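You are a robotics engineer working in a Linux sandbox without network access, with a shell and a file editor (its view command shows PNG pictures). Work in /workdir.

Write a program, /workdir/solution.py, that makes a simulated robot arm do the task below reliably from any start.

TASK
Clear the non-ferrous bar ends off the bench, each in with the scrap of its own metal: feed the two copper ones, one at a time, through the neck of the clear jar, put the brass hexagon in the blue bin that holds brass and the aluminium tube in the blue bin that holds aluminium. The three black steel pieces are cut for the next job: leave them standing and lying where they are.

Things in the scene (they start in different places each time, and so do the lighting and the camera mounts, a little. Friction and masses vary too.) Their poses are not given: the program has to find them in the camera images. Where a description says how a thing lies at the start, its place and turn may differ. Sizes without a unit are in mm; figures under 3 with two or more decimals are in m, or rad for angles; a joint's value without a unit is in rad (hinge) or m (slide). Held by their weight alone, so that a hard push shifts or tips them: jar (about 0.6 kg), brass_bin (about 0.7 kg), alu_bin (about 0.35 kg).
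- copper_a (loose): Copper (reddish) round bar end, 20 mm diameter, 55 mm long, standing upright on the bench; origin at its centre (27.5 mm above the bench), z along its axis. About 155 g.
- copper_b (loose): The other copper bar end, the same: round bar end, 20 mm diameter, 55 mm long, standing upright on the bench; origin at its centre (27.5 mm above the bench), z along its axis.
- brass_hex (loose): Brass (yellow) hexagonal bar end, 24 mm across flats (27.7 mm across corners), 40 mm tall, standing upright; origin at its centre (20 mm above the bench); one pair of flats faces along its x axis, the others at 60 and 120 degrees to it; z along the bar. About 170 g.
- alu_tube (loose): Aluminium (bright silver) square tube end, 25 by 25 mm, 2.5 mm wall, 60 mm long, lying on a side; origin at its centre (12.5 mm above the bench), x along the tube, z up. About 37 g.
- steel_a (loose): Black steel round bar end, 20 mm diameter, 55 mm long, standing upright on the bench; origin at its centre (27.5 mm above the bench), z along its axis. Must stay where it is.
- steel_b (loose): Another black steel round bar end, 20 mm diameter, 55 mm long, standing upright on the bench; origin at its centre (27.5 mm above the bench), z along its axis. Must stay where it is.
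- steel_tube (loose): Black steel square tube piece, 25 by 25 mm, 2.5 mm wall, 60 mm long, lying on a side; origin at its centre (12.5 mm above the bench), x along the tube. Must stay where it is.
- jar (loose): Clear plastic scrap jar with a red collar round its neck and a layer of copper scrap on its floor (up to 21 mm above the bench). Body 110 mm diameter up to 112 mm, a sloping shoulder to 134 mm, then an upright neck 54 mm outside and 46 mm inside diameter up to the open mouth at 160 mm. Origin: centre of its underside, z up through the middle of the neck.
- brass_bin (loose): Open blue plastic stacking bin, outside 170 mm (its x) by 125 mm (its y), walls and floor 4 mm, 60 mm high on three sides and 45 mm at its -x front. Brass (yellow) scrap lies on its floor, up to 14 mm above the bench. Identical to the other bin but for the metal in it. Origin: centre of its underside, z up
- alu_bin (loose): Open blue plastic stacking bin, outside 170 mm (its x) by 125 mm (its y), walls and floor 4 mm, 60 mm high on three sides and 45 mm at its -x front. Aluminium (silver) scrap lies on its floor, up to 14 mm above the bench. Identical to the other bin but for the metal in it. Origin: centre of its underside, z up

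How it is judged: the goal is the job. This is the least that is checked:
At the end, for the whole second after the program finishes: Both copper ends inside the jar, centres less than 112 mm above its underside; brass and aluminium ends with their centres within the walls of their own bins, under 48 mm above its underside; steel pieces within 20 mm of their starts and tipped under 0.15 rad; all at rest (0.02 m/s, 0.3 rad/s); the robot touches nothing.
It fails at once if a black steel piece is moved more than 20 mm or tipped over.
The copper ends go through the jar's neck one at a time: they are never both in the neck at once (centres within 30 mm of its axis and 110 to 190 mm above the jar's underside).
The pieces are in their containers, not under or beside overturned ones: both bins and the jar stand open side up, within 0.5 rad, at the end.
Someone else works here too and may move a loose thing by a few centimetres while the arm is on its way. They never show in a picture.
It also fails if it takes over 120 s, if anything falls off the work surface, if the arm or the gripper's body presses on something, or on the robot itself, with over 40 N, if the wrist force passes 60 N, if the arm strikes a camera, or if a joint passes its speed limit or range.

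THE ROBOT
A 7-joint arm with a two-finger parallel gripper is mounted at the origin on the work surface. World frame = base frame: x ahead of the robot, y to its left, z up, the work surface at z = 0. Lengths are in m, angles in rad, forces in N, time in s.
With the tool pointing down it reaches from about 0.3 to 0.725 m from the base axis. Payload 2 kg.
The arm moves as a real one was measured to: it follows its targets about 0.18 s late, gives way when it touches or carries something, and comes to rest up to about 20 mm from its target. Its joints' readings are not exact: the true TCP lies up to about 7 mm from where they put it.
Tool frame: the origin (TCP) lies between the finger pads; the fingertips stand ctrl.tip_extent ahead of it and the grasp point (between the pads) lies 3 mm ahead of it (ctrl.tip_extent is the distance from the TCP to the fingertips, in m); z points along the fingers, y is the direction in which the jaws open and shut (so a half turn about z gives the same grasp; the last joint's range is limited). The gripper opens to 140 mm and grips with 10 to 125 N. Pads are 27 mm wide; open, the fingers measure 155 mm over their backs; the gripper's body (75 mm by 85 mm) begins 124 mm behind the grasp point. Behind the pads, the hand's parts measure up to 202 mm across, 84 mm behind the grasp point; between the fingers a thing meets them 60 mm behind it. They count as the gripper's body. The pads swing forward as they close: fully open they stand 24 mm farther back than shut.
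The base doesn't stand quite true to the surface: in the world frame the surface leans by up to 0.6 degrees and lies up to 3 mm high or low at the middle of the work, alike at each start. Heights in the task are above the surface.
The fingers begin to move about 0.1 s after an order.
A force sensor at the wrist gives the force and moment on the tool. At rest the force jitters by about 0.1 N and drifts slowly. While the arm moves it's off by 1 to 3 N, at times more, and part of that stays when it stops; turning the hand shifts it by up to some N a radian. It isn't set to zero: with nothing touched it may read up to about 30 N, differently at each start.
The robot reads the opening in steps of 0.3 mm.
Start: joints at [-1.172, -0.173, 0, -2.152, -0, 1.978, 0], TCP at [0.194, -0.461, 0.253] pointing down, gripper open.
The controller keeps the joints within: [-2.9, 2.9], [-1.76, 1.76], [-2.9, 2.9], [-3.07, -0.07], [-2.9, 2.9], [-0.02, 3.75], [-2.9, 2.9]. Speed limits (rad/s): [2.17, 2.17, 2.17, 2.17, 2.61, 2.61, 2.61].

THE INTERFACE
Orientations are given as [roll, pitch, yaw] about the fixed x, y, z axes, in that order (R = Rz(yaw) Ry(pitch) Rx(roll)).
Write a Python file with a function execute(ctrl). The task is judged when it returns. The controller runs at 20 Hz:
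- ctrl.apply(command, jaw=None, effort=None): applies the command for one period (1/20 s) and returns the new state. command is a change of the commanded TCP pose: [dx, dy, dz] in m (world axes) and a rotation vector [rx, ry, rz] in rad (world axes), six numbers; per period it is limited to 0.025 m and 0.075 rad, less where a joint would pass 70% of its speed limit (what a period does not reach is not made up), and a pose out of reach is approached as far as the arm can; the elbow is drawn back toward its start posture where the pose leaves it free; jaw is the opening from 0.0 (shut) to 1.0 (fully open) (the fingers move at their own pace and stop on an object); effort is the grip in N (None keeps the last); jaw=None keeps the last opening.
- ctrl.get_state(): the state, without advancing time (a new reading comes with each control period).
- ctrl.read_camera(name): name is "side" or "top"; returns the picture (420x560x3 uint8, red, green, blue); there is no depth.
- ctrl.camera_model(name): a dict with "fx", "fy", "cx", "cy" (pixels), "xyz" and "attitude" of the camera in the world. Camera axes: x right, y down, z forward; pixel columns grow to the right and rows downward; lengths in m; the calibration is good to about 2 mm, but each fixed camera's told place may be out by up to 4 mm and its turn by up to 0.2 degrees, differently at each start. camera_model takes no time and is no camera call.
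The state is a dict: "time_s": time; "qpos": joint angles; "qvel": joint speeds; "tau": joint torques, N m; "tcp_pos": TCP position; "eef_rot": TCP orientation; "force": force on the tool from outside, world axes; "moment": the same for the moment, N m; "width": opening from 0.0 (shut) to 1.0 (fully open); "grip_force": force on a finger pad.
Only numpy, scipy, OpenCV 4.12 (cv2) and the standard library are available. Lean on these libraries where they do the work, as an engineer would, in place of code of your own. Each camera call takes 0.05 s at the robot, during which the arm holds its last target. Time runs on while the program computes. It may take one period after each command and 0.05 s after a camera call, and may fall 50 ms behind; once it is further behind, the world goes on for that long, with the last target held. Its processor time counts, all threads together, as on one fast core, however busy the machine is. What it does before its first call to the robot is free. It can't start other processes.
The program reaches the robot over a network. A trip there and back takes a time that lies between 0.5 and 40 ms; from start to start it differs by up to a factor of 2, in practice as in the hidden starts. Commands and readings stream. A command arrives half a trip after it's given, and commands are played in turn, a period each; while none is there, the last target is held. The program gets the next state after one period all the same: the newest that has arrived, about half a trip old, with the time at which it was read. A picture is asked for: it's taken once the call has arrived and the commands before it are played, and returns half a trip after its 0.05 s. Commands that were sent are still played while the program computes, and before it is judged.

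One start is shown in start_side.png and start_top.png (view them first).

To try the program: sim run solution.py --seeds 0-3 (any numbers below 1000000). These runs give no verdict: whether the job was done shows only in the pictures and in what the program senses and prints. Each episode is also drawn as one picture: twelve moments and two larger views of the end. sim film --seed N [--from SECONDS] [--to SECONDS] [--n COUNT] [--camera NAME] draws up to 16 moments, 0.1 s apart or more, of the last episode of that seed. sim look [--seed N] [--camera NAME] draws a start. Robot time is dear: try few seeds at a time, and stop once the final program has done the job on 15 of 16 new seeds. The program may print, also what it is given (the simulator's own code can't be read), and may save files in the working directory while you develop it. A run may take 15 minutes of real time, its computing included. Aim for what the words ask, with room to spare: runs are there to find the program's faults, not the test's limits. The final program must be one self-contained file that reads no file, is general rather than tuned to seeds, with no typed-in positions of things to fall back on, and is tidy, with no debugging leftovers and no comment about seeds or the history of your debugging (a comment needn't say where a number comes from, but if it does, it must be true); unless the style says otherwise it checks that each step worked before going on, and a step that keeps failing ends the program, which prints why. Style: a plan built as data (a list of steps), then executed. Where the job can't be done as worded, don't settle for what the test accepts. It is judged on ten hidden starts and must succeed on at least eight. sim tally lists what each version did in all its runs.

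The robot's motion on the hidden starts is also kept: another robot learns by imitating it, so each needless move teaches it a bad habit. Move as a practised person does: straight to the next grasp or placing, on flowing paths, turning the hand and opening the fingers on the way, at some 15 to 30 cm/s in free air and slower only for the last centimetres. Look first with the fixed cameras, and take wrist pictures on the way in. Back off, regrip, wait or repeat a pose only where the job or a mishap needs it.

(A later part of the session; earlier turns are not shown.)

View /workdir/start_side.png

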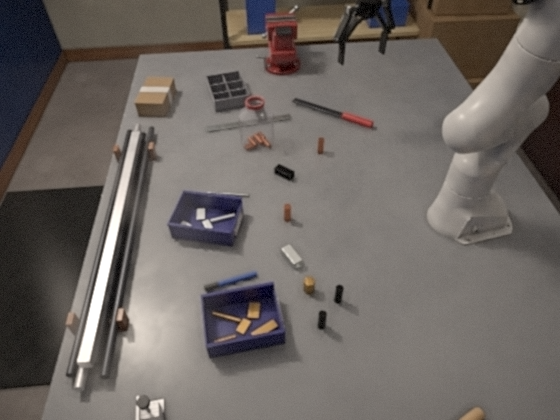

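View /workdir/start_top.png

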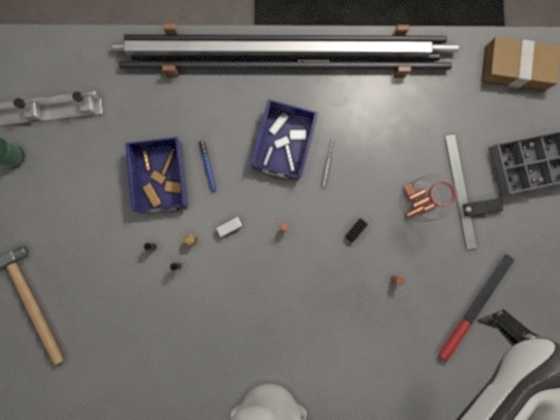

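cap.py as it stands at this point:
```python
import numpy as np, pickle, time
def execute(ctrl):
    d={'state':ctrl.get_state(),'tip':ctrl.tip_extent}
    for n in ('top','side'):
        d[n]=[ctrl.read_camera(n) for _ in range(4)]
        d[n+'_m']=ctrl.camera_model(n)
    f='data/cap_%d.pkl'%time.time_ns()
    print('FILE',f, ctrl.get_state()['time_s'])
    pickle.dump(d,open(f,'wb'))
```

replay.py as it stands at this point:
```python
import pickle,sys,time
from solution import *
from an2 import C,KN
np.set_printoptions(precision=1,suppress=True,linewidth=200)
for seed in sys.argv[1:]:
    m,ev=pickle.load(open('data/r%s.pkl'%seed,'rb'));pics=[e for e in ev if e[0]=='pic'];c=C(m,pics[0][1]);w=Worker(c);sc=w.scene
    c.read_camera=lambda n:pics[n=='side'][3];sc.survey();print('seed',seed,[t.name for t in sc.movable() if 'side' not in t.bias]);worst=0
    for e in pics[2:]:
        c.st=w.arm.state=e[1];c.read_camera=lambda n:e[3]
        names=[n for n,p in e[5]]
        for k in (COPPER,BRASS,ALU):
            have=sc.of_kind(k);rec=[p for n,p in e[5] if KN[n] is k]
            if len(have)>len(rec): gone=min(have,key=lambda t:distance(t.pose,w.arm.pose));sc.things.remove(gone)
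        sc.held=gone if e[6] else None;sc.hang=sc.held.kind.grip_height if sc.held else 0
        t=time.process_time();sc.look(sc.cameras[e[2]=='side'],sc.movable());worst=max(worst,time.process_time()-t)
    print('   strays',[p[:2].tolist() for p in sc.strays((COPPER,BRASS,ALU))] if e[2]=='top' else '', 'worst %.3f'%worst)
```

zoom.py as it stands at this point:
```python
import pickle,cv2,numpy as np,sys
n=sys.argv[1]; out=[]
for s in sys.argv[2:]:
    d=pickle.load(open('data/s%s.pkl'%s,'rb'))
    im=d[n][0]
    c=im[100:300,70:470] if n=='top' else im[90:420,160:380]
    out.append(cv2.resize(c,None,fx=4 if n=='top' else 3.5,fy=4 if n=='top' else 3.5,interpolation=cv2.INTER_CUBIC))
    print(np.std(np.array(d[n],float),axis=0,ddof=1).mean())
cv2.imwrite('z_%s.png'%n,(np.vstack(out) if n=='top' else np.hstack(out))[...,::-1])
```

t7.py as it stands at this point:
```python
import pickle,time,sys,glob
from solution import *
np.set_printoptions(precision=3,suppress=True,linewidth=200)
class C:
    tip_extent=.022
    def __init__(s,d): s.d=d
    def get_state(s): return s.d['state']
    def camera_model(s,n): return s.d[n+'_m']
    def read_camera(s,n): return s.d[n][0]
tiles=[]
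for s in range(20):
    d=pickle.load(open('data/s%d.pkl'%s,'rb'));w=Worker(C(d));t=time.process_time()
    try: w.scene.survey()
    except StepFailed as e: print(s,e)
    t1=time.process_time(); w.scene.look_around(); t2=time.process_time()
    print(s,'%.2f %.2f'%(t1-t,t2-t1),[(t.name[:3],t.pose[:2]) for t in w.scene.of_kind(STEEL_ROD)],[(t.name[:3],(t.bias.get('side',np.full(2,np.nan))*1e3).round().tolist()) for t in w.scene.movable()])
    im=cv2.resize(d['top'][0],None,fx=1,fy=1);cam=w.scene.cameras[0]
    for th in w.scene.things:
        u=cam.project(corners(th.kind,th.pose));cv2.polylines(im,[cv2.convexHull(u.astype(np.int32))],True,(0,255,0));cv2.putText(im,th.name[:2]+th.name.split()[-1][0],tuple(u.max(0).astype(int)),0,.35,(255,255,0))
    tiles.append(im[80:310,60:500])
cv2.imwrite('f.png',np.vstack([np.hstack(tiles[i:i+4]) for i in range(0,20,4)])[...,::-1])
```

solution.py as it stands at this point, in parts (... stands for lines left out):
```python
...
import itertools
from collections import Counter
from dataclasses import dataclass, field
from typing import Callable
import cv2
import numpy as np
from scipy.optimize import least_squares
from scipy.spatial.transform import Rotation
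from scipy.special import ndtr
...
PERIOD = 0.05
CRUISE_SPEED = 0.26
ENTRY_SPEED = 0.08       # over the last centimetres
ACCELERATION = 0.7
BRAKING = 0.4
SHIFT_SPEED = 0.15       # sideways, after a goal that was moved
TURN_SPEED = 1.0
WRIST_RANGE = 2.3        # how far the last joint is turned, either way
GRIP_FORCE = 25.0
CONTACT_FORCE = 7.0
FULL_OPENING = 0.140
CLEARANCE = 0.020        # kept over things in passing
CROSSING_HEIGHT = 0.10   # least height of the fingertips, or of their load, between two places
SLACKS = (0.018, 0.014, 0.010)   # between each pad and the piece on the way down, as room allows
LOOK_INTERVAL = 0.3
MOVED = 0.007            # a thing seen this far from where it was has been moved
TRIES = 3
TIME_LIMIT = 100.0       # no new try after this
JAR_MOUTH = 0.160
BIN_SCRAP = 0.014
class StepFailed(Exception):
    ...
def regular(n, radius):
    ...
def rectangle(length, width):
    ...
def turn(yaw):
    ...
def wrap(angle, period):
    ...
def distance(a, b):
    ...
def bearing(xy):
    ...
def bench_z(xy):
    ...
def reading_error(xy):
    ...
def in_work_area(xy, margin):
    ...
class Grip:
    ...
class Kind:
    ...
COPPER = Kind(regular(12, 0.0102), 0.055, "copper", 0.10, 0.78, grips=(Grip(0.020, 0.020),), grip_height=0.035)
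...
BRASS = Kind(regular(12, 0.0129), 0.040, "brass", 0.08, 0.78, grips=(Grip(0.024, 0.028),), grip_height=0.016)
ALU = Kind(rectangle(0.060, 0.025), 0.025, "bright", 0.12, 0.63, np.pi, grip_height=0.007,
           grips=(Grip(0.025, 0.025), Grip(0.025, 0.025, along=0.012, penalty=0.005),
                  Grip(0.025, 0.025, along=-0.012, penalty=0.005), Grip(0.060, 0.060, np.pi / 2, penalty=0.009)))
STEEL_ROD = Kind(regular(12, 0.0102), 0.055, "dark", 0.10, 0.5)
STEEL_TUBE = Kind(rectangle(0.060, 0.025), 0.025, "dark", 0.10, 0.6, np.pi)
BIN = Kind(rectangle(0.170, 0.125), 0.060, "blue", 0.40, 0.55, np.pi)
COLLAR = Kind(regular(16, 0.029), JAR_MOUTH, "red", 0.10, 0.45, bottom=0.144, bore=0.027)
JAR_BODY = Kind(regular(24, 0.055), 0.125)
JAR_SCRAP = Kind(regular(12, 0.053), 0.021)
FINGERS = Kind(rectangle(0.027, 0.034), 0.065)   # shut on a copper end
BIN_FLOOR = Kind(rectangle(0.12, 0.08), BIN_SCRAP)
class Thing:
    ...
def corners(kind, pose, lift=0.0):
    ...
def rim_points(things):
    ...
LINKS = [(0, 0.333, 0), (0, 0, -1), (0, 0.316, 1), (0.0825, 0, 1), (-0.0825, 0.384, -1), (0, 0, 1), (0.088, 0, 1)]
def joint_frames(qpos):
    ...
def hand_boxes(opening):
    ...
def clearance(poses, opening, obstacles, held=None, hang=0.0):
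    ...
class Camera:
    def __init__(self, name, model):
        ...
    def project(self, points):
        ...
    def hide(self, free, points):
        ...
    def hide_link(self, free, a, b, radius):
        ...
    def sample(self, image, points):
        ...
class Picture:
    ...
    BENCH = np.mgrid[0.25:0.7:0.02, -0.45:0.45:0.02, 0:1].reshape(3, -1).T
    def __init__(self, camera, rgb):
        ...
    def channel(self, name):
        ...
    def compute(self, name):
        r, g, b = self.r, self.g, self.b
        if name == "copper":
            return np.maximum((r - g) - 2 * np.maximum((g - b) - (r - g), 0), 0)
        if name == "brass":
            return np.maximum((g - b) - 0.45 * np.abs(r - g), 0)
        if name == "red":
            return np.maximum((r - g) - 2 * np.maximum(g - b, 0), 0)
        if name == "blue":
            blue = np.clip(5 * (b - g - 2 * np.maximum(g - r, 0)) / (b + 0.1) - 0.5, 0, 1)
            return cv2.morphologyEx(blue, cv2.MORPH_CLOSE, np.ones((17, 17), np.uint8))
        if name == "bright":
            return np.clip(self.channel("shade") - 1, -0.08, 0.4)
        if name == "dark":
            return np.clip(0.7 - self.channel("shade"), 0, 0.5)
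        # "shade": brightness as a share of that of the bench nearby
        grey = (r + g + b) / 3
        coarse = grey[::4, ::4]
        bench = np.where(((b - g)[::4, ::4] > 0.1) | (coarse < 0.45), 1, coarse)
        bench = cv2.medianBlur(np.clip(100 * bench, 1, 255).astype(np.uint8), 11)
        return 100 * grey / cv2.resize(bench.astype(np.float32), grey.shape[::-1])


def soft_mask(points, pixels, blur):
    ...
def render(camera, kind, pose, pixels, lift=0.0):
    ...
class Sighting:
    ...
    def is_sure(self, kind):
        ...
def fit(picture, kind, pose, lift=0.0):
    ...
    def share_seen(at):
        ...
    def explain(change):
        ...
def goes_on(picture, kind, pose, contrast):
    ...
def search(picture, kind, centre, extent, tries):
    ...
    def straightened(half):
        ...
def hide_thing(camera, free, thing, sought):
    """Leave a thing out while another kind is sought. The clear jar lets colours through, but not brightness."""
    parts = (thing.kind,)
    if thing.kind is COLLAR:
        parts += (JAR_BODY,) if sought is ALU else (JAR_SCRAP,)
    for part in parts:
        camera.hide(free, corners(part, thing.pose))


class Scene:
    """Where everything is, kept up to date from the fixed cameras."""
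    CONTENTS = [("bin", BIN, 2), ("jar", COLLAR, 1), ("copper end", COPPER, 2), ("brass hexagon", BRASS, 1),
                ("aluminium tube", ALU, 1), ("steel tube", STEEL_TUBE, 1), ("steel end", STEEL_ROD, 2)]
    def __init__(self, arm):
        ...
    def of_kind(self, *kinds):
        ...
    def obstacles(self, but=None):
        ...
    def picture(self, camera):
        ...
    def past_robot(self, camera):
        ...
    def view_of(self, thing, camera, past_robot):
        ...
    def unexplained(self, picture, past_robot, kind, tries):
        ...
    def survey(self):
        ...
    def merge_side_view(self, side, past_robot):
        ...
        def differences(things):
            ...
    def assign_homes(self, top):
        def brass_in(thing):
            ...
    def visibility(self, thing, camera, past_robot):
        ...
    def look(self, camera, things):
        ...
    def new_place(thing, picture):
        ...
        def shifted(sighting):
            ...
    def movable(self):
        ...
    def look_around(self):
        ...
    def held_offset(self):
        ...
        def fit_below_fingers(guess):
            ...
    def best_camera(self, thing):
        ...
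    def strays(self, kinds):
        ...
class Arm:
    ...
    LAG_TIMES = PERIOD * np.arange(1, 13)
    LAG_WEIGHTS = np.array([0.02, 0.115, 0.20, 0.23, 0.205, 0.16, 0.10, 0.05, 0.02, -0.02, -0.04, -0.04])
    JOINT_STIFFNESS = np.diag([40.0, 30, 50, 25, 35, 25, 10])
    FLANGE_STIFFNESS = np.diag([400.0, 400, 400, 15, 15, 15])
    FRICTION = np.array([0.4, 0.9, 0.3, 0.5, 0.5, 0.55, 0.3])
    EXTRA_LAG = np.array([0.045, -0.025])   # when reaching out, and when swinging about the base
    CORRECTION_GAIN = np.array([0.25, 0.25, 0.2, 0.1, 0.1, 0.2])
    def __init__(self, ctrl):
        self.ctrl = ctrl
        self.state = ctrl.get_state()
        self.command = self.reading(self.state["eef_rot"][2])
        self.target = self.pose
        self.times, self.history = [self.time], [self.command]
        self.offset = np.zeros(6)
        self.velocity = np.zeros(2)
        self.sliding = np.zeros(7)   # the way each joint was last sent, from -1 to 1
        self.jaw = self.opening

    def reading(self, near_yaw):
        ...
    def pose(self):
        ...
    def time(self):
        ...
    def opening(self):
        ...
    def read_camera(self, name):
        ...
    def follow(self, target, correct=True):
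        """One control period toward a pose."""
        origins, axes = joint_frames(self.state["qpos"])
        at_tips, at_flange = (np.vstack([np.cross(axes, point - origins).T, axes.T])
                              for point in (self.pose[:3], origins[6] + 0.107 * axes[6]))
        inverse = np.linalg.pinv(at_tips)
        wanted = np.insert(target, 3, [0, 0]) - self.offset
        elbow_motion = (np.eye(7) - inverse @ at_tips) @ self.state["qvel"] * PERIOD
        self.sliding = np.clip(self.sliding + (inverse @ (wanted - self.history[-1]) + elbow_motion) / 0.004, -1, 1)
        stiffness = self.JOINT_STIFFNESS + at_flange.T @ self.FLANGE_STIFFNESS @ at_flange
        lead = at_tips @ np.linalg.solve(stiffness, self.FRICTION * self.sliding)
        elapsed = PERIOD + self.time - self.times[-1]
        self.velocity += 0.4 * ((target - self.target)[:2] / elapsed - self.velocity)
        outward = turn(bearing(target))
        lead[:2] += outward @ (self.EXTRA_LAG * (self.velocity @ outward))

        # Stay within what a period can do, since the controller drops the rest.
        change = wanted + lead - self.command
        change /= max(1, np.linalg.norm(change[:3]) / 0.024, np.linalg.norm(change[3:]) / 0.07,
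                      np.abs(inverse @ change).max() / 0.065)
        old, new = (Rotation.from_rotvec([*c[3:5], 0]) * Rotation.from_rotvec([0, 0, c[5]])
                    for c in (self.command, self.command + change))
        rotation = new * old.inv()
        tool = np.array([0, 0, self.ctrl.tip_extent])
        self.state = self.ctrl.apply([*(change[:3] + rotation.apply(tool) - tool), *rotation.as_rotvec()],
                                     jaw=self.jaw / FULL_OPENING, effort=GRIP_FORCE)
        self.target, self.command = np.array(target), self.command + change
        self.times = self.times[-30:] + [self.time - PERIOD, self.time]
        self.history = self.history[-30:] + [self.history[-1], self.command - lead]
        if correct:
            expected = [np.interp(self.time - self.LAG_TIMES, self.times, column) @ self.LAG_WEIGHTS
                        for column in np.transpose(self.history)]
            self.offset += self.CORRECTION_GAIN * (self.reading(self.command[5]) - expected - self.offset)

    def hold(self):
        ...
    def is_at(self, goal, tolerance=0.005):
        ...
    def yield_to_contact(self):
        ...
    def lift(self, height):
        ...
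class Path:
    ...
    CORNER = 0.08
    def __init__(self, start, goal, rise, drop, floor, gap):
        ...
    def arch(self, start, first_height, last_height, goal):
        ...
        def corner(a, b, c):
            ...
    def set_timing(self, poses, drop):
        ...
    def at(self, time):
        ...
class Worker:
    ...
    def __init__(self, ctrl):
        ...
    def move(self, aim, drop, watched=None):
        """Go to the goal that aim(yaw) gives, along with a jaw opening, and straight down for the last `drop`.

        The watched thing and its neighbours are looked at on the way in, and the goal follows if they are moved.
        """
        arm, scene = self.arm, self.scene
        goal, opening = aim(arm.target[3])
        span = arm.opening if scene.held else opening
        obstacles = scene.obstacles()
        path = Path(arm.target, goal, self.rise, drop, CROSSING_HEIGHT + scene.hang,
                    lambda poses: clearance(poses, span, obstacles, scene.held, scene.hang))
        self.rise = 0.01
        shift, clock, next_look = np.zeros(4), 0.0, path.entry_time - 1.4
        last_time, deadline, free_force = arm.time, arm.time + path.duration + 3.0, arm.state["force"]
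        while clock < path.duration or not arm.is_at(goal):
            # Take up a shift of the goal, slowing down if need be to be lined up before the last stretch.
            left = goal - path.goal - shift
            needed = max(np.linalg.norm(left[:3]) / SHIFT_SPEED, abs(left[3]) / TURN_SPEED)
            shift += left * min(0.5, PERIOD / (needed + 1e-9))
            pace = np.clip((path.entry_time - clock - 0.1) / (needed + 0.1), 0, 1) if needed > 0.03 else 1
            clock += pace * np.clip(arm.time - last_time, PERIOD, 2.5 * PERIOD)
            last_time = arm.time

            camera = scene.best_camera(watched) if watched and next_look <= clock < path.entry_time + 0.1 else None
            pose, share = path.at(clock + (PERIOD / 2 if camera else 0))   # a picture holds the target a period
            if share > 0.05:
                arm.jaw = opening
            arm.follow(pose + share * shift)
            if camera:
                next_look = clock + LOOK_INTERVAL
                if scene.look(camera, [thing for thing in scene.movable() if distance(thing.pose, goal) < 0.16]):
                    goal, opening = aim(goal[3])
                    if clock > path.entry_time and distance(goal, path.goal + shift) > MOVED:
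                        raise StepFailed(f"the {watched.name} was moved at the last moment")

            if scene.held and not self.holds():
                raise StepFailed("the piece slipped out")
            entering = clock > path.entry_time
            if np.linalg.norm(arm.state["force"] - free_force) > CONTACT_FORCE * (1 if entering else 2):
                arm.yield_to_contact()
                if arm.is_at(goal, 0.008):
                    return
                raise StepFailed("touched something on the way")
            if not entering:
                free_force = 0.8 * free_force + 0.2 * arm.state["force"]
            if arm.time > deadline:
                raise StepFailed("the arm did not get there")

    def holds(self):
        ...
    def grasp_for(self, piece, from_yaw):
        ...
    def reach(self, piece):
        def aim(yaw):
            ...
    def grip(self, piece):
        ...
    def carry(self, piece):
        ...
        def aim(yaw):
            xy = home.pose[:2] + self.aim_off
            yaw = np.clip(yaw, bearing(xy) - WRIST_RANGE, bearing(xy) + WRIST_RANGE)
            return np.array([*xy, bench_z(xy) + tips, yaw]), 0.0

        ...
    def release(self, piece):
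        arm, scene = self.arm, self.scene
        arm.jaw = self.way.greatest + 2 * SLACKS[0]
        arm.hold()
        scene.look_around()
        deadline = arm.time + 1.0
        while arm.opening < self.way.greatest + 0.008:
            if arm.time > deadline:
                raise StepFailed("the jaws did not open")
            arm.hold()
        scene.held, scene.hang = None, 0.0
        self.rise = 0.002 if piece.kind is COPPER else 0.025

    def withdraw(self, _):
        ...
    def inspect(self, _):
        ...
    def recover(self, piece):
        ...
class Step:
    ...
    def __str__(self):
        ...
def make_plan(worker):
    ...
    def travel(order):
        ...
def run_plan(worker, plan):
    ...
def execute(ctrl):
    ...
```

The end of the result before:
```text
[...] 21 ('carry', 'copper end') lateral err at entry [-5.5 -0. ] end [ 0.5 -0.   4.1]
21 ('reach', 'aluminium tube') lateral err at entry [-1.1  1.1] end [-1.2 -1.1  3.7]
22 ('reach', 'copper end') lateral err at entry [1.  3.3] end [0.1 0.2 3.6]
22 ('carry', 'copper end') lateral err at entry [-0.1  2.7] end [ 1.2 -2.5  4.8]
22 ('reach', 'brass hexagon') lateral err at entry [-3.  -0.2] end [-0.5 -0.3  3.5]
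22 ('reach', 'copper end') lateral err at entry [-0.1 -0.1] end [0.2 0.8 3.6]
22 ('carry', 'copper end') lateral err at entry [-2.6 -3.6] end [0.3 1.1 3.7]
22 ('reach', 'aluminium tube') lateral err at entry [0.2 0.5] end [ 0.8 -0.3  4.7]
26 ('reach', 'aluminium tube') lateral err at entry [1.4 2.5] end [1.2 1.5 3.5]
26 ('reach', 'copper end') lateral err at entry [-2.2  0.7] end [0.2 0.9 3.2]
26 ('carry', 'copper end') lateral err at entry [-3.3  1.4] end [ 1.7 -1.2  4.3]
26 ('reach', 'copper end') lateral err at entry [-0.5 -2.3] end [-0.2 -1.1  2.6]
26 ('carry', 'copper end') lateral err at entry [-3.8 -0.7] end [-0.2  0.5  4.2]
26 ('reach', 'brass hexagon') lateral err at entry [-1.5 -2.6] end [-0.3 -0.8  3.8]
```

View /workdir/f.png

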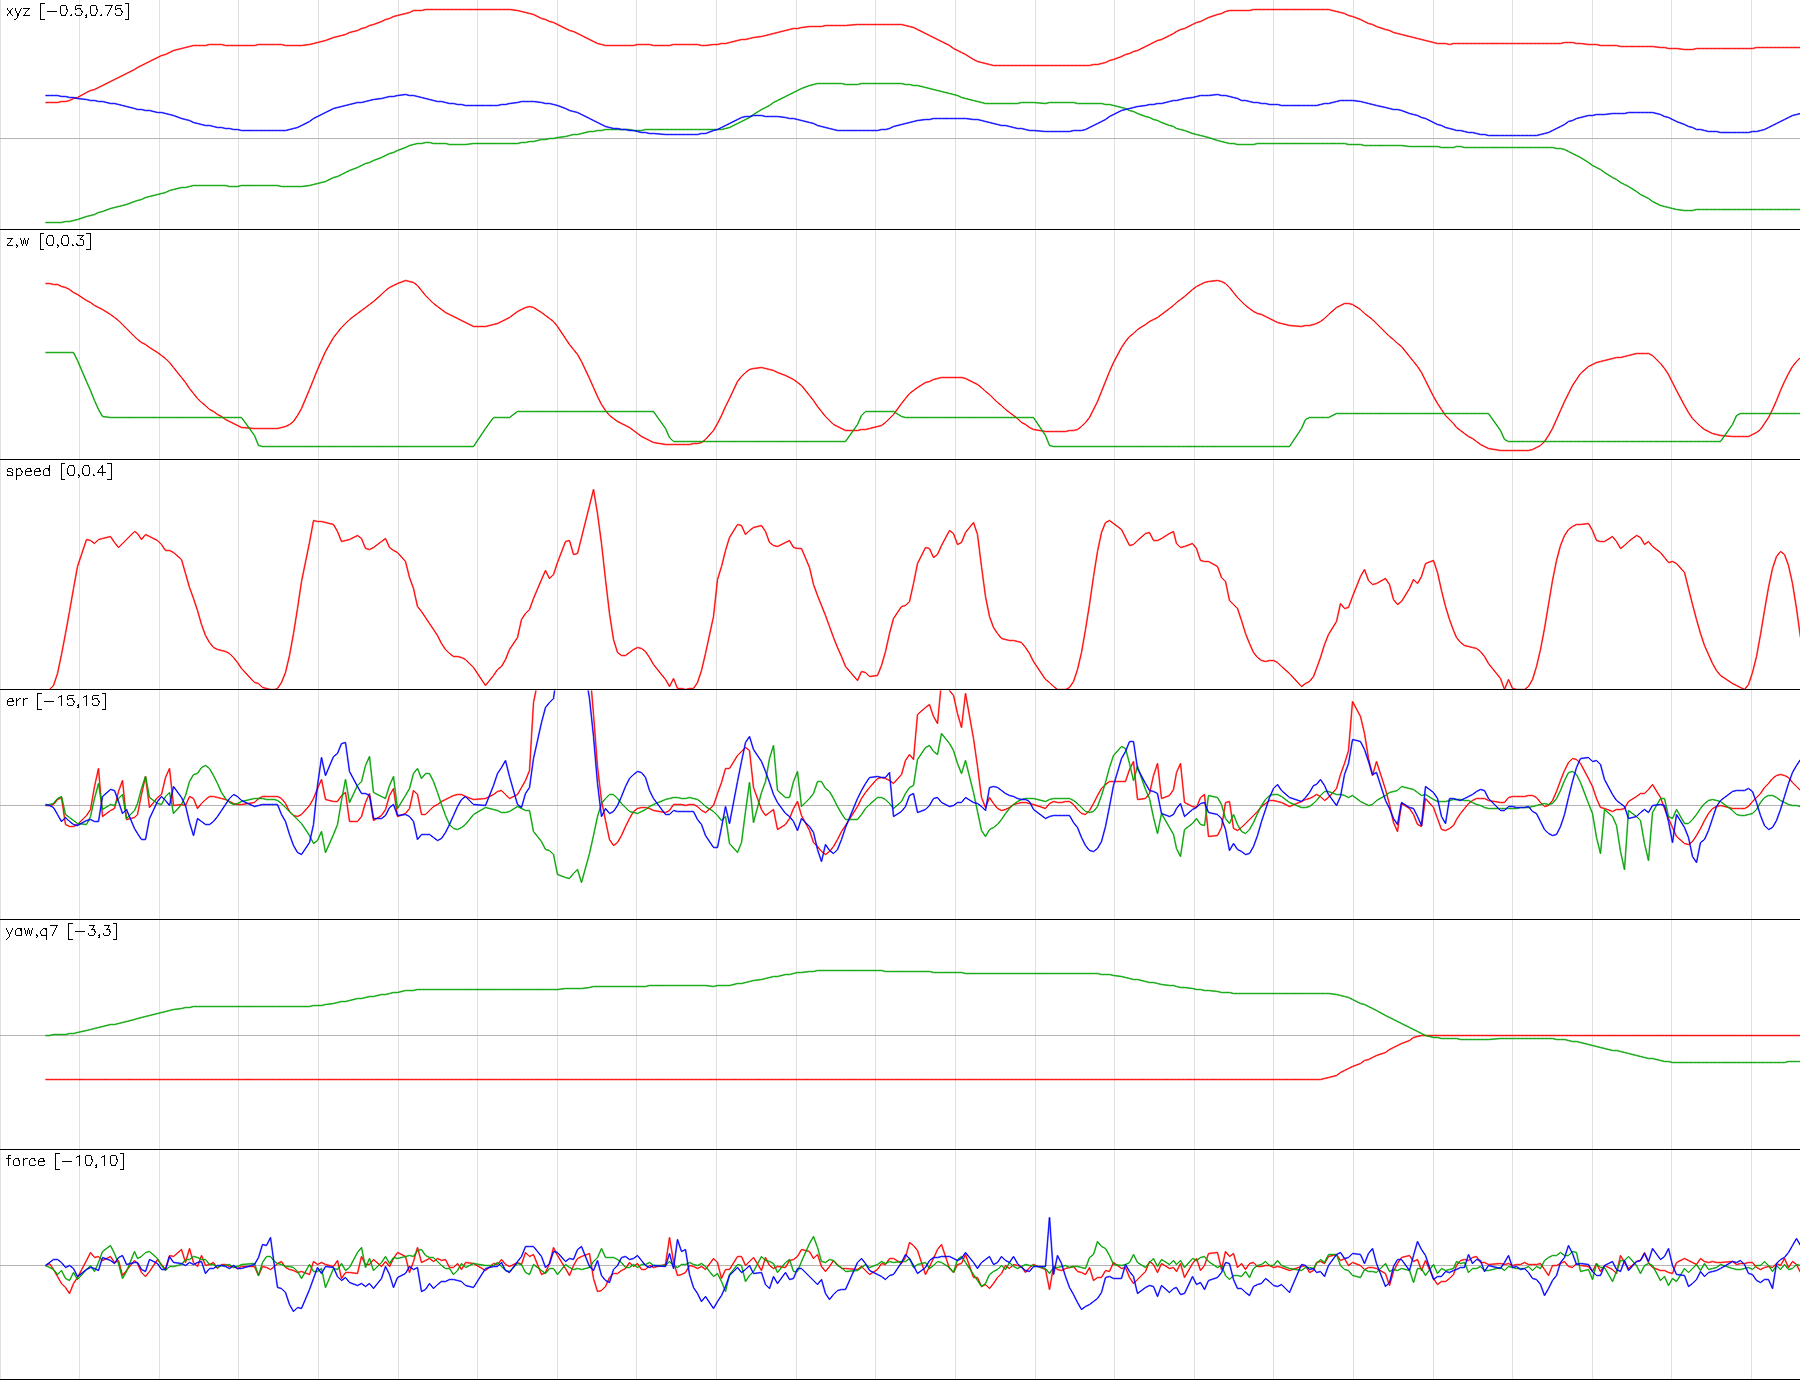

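```bash
cd /workdir; python3 - <<'E'
s=open('solution.py').read()
def rep(a,b):
    global s
    assert s.count(a)==1,a
    s=s.replace(a,b)
rep('''        change /= max(1, np.linalg.norm(change[:3]) / 0.024, np.linalg.norm(change[3:]) / 0.07,
                      np.abs(inverse @ change).max() / 0.065)
''','''        self.kept_up = 1 / max(1, np.linalg.norm(change[:3]) / 0.024, np.linalg.norm(change[3:]) / 0.07,
                               np.abs(inverse @ change).max() / 0.065)
        change *= self.kept_up
''')
rep("        self.velocity = np.zeros(2)\n","        self.velocity = np.zeros(2)\n        self.kept_up = 1.0           # share of the last step that fitted into a period\n")
rep("clock += pace * np.clip(","clock += pace * arm.kept_up ** 2 * np.clip(")
rep("        arm.jaw = self.way.greatest + 2 * SLACKS[0]\n","        arm.jaw = min(self.way.greatest + 2 * SLACKS[0], 0.080)   # no wider than suits the inside of a bin\n")
rep('''            xy = home.pose[:2] + self.aim_off
''','''            xy = home.pose[:2] + self.aim_off
            if home.kind is BIN:
                xy *= min(1, EASY_REACH / np.hypot(*xy))
''')
rep("GRIP_FORCE =","EASY_REACH = 0.70        # a piece is put down no farther out than this in a bin\nGRIP_FORCE =")
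open('solution.py','w').write(s)
E
sed -i 's/range(4)/range(1)/' cap.py; sim run cap.py --seeds 100-139 > cap.log; python3 - <<'E'
import re,os
for s,f in re.findall(r'seed (\d+):.*?FILE (\S+)',open('cap.log').read(),re.S): os.rename(f,'data/s%s.pkl'%s)
E
cat > t13.py <<'E'
exec(open('t7.py').read().split('tiles=[]')[0])
u0=Scene.unexplained;tiles=[];rec={}
def un(self,p,r,k,n):
    f=u0(self,p,r,k,n);rec[k]=f;return f
Scene.unexplained=un
for s in range(100,140):
    d=pickle.load(open('data/s%d.pkl'%s,'rb'));w=Worker(C(d));sc=w.scene
    try: sc.survey()
    except StepFailed as e: print(s,'FAIL',e)
    im=d['top'][0].copy();cam=sc.cameras[0]
    for th in sc.things:
        u=cam.project(corners(th.kind,th.pose));cv2.polylines(im,[cv2.convexHull(np.round(u).astype(np.int32))],True,{'brass bin':(255,255,0),'steel end':(255,0,255),'steel tube':(255,0,255),'aluminium tube':(0,255,255)}.get(th.name,(0,255,0)))
    cv2.putText(im,str(s),(70,100),0,.5,(255,255,255));tiles.append(im[80:310,60:500])
    o=' '.join('%s:%s'%(n[:2],'/'.join('%.2f'%x.match for x in rec[k][:c+1])) for n,k,c in Scene.CONTENTS)
    if sc.homes:
        sc.look_around();yaw=-1.17;g_=[]
        for st in make_plan(w)[:16:4]:
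            p=st.piece;g,op,way=w.grasp_for(p,yaw);g_.append('%.0f'%(1e3*min(clearance(g[None],op,sc.obstacles(but=p))[0],(op-way.greatest)/2)));yaw=g[3];sc.things.remove(p)
        print(s,o,'room',*g_,'jar r %.3f'%np.hypot(*sc.homes[COPPER].pose[:2]))
for k in (0,1): cv2.imwrite('fg'[k]+'.png',np.vstack([np.hstack(tiles[i:i+4]) for i in range(20*k,20*k+20,4)])[...,::-1])
E
python3 t13.py
```

View /workdir/f.png

View /workdir/g.png

```text
100 bi:0.93/0.90 ja:0.85 co:0.99/0.99 br:0.99 al:0.91 st:0.96 st:0.81/0.77/0.74 room 18 18 18 18 jar r 0.691
101 bi:0.94/0.94 ja:0.86 co:0.99/0.99 br:0.99 al:0.93 st:0.97 st:0.88/0.85/0.74 room 3 18 18 18 jar r 0.657
102 bi:0.94/0.92 ja:0.67 co:0.98/0.98 br:0.98 al:0.91 st:0.90 st:0.90/0.84/0.61 room 18 18 18 18 jar r 0.666
103 bi:0.96/0.96 ja:0.78 co:0.99/0.98 br:0.98 al:0.93 st:0.95/0.72 st:0.84/0.85/0.69 room 18 18 18 18 jar r 0.639
104 bi:0.94/0.94 ja:0.80 co:0.99/0.98 br:0.99 al:0.93 st:0.95 st:0.85/0.85/0.71 room 18 18 18 18 jar r 0.628
105 bi:0.95/0.94 ja:0.80 co:0.99/0.98 br:0.98 al:0.93 st:0.95/0.71 st:0.90/0.86/0.67 room 18 18 18 18 jar r 0.614
106 bi:0.97/0.92 ja:0.74 co:0.99/0.95 br:0.98 al:0.93 st:0.88 st:0.87/0.81/0.72 room 18 18 18 18 jar r 0.642
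107 bi:0.97/0.95 ja:0.78 co:0.99/0.99 br:0.98 al:0.94 st:0.93 st:0.84/0.81/0.73 room 18 18 18 18 jar r 0.698
108 bi:0.97/0.94 ja:0.83 co:0.99/0.98 br:0.98 al:0.95 st:0.96 st:0.89/0.87/0.70 room 18 18 18 18 jar r 0.661
109 bi:0.98/0.92 ja:0.73 co:0.99/0.98 br:0.98 al:0.93 st:0.94 st:0.87/0.86/0.74 room 18 18 18 18 jar r 0.593
110 FAIL found 1 of 2: bin
111 bi:0.98/0.97 ja:0.81 co:0.98/0.98 br:0.98 al:0.88 st:0.97 st:0.83/0.86/0.75 room 18 18 18 18 jar r 0.710
112 bi:0.98/0.96 ja:0.85 co:0.99/0.99 br:0.98 al:0.90 st:0.96 st:0.83/0.85/0.75 room 17 18 18 18 jar r 0.707
113 bi:0.95/0.93 ja:0.69 co:0.99/0.99 br:0.98 al:0.95 st:0.97 st:0.87/0.87/0.74 room 18 18 18 18 jar r 0.618
114 bi:0.97/0.94 ja:0.67 co:0.99/0.99 br:0.97 al:0.92 st:0.92 st:0.88/0.80/0.65 room 18 18 18 18 jar r 0.516
115 bi:0.94/0.92 ja:0.77 co:0.99/0.98 br:0.98 al:0.94 st:0.94/0.80 st:0.84/0.84/0.56 room 18 18 18 18 jar r 0.710
116 bi:0.91/0.91 ja:0.80 co:0.98/0.98 br:0.98 al:0.96 st:0.90 st:0.85/0.68/0.76 room 18 18 18 18 jar r 0.687
117 bi:0.99/0.96 ja:0.66 co:0.99/0.99 br:0.98 al:0.94 st:0.96/0.73 st:0.83/0.81/0.57 room 18 18 18 18 jar r 0.614
118 bi:0.94/0.89 ja:0.89 co:0.99/0.98 br:0.98 al:0.94 st:0.92 st:0.82/0.84/0.80 room 18 18 18 18 jar r 0.712
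119 bi:0.95/0.90 ja:0.88 co:0.99/0.98 br:0.98 al:0.94 st:0.96 st:0.86/0.90/0.86 room 18 18 18 18 jar r 0.647
120 bi:0.97/0.96 ja:0.78 co:0.99/0.99 br:0.98 al:0.91 st:0.97 st:0.85/0.77/0.76 room 18 18 18 18 jar r 0.663
121 bi:0.94/0.92 ja:0.75 co:0.99/0.98 br:0.98 al:0.82 st:0.95/0.70 st:0.86/0.86/0.75 room 18 18 18 18 jar r 0.621
122 bi:0.96/0.70 ja:0.78 co:0.99/0.98 br:0.98 al:0.94 st:0.95/0.70 st:0.77/0.86/0.54 room 18 18 18 18 jar r 0.664
123 bi:0.98/0.95 ja:0.86 co:0.99/0.98 br:0.99 al:0.94 st:0.97 st:0.86/0.85/0.61 room 18 18 18 18 jar r 0.700
124 bi:0.93/0.68 ja:0.89 co:0.99/0.99 br:0.98 al:0.92 st:0.95/0.77 st:0.73/0.82/0.71 room 18 18 18 18 jar r 0.693
125 bi:0.95/0.86 ja:0.85 co:0.98/0.98 br:0.98 al:0.90 st:0.93/0.63 st:0.81/0.78/0.62 room 18 18 18 18 jar r 0.677
126 bi:0.97/0.83 ja:0.79 co:0.98/0.98 br:0.98 al:0.93 st:0.96 st:0.86/0.81/0.66 room 18 18 18 18 jar r 0.591
127 bi:0.95/0.86 ja:0.85 co:0.98/0.98 br:0.98 al:0.94 st:0.97 st:0.89/0.84/0.64 room 18 18 18 18 jar r 0.592
128 bi:0.96/0.95 ja:0.84 co:0.99/0.99 br:0.98 al:0.95 st:0.97 st:0.85/0.77/0.67 room 18 18 18 18 jar r 0.715
129 bi:0.97/0.91 ja:0.73 co:0.99/0.98 br:0.98 al:0.92 st:0.98 st:0.87/0.83/0.73 room 18 18 18 18 jar r 0.615
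130 bi:0.97/0.93 ja:0.78 co:0.99/0.99 br:0.98 al:0.91 st:0.95 st:0.84/0.84/0.67 room 18 18 18 18 jar r 0.627
131 bi:0.97/0.90 ja:0.67 co:0.99/0.99 br:0.98 al:0.80 st:0.98 st:0.86/0.81/0.70 room 18 18 18 18 jar r 0.627
132 bi:0.94/0.81 ja:0.81 co:0.99/0.98 br:0.98 al:0.90 st:0.91 st:0.92/0.81/0.58 room 18 18 18 18 jar r 0.597
133 bi:0.95/0.86 ja:0.70 co:0.99/0.98 br:0.98 al:0.93 st:0.96 st:0.75/0.86/0.74 room 18 18 18 18 jar r 0.585
134 bi:0.91/0.90 ja:0.80 co:0.99/0.99 br:0.98 al:0.93 st:0.94 st:0.85/0.65/0.69 room 18 18 18 18 jar r 0.686
135 bi:0.95/0.93 ja:0.82 co:0.99/0.98 br:0.98 al:0.89 st:0.93 st:0.83/0.86/0.73 room 18 18 18 18 jar r 0.595
136 bi:0.97/0.93 ja:0.86 co:0.99/0.99 br:0.98 al:0.93 st:0.96 st:0.83/0.79/0.68 room 18 18 18 18 jar r 0.611
137 bi:0.98/0.64 ja:0.72 co:0.99/0.98 br:0.99 al:0.91 st:0.96/0.75 st:0.90/0.81/0.71 room 18 18 18 18 jar r 0.547
138 bi:0.96/0.70 ja:0.75 co:0.98/0.98 br:0.98 al:0.91 st:0.93 st:0.81/0.86/0.74 room 18 18 18 18 jar r 0.699
139 bi:0.95/0.92 ja:0.86 co:0.99/0.98 br:0.98 al:0.87 st:0.95/0.74 st:0.84/0.82/0.75 room 18 18 18 18 jar r 0.666
```

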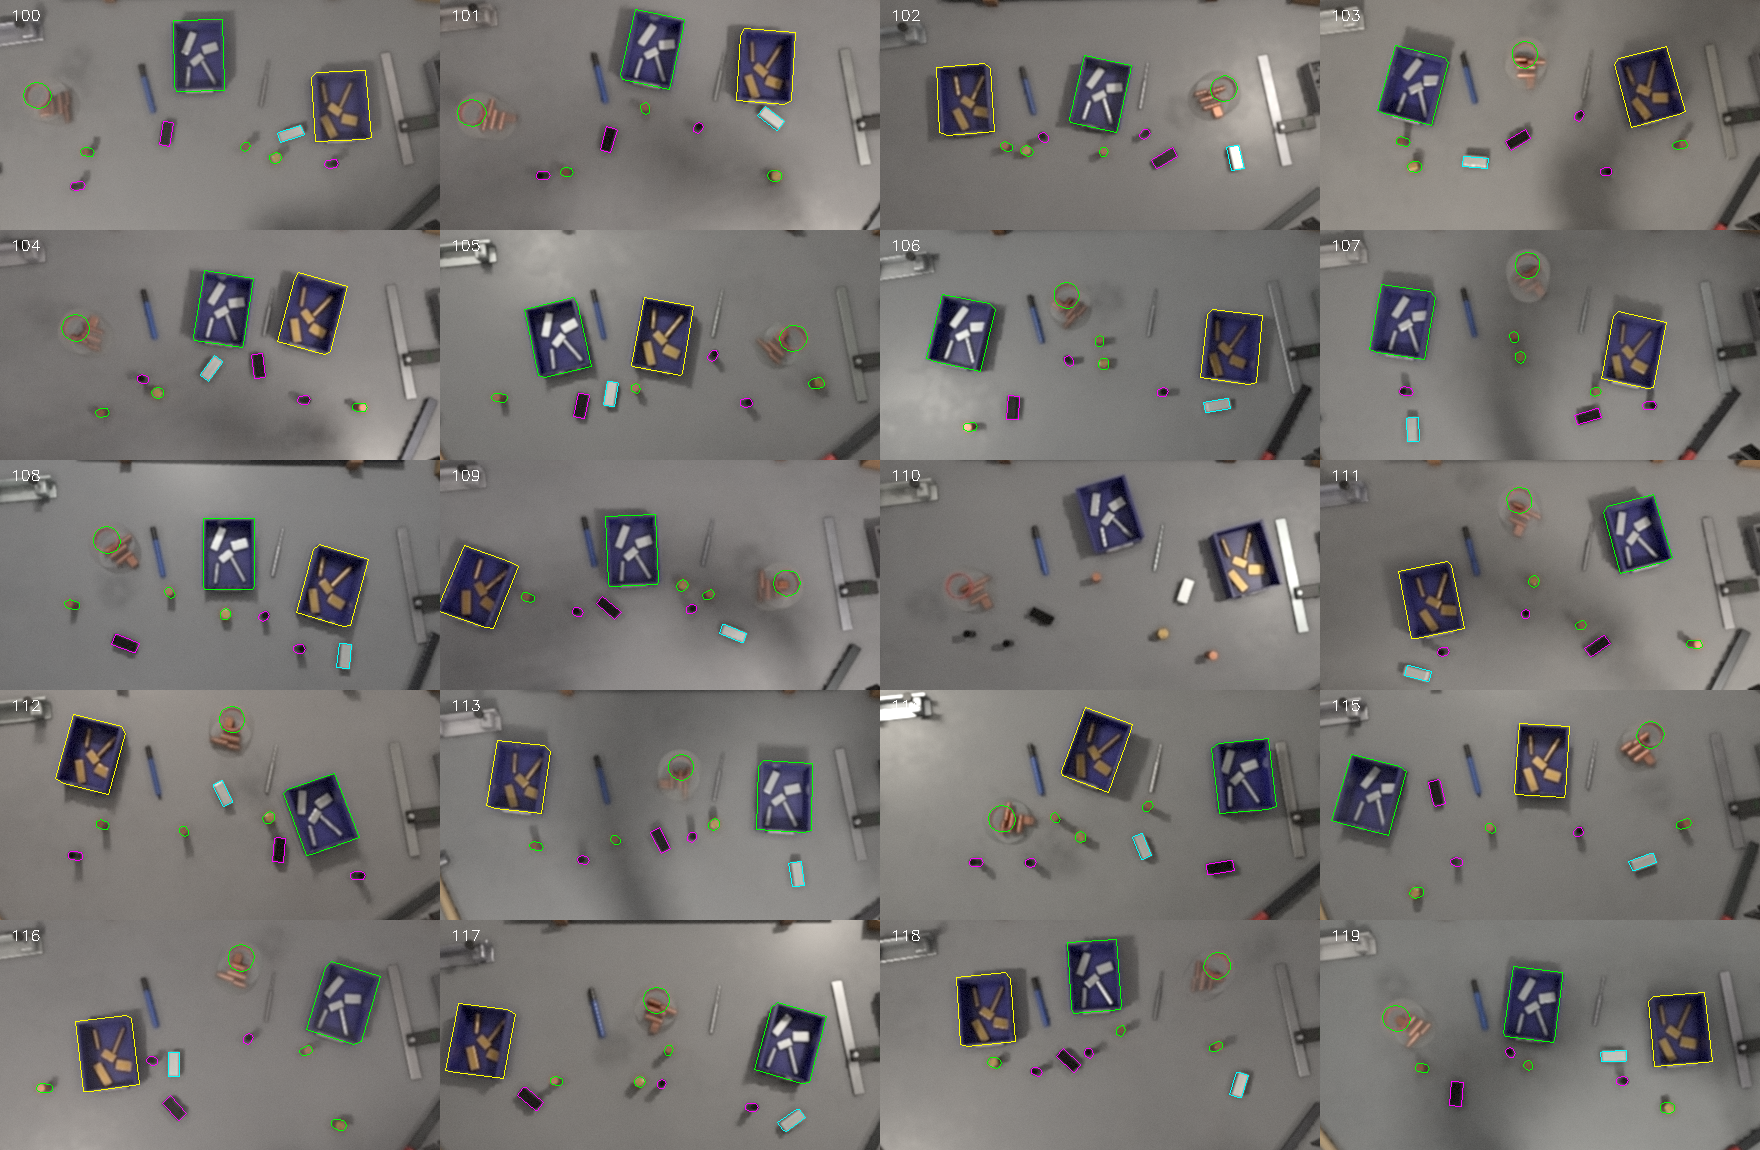

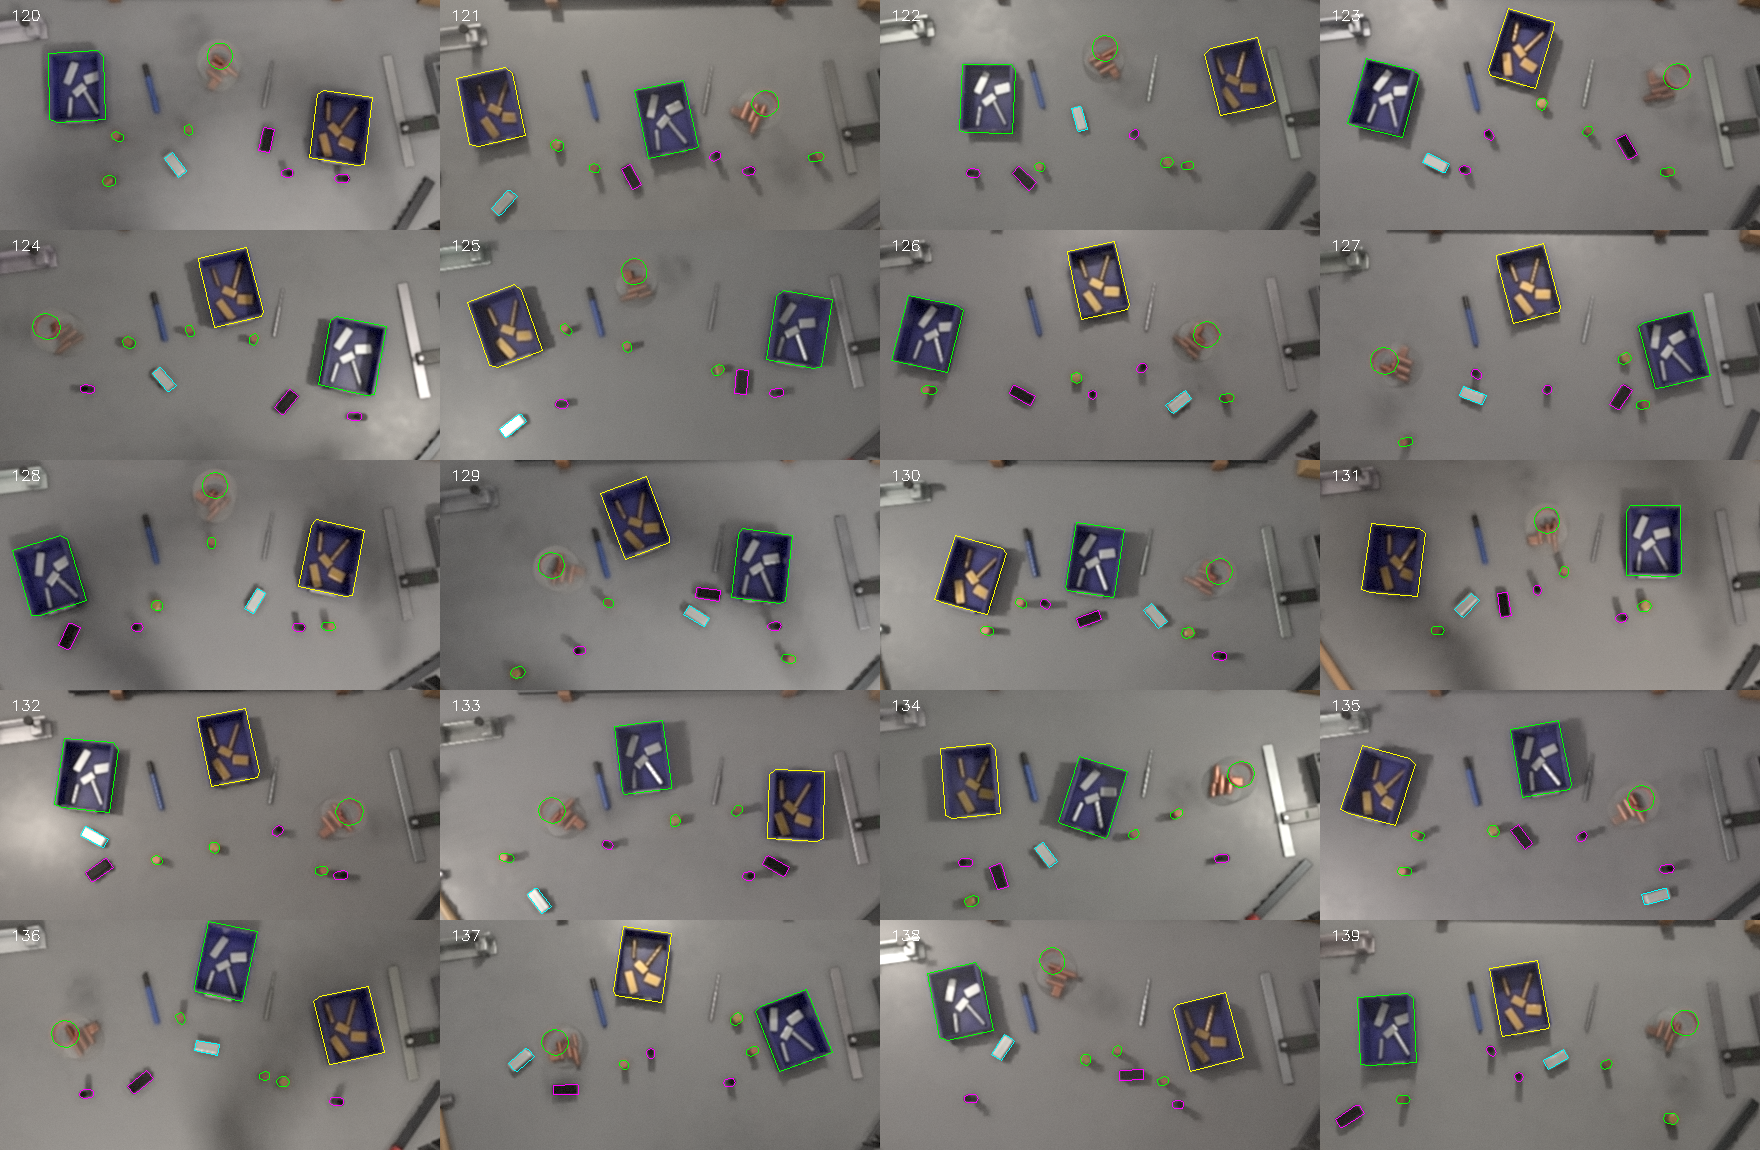

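```bash
cd /workdir; python3 - <<'E'
s=open('solution.py').read()
a='''            blue = np.clip(5 * (b - g - 2 * np.maximum(g - r, 0)) / (b + 0.1) - 0.5, 0, 1)
            return cv2.morphologyEx(blue, cv2.MORPH_CLOSE, np.ones((17, 17), np.uint8))
'''
assert a in s
s=s.replace(a,'''            blue = np.clip(8 * (b - g - 2 * np.maximum(g - r, 0)) - 0.4, 0, 1)
            return cv2.morphologyEx(blue, cv2.MORPH_CLOSE, np.ones((21, 21), np.uint8))   # fills in the scrap
''')
open('solution.py','w').write(s)
E
sed -i 's/for s in range(100,140)/for s in [*range(100,140),*range(20)]/' t13.py; python3 t13.py | cut -c1-48 | column -c 200; python3 t7.py | grep -o "\[('[ab][lr][ua]', [^)]*), ([^)]*)" | column -c 200; python3 replay.py 20 21 22 23 24 25 26 27 | grep -v worst
```

```text
seed 20 []
  1.2 s: the copper end was moved 26 mm
seed 21 ['aluminium tube']
seed 22 ['copper end']
seed 23 ['aluminium tube']
  2.8 s: the copper end was moved 27 mm
seed 24 ['aluminium tube']
  5.1 s: the copper end was moved 35 mm
seed 25 []
seed 26 ['aluminium tube']
seed 27 []
  1.9 s: the copper end was moved 32 mm
bash: column: command not found
bash: column: command not found
```

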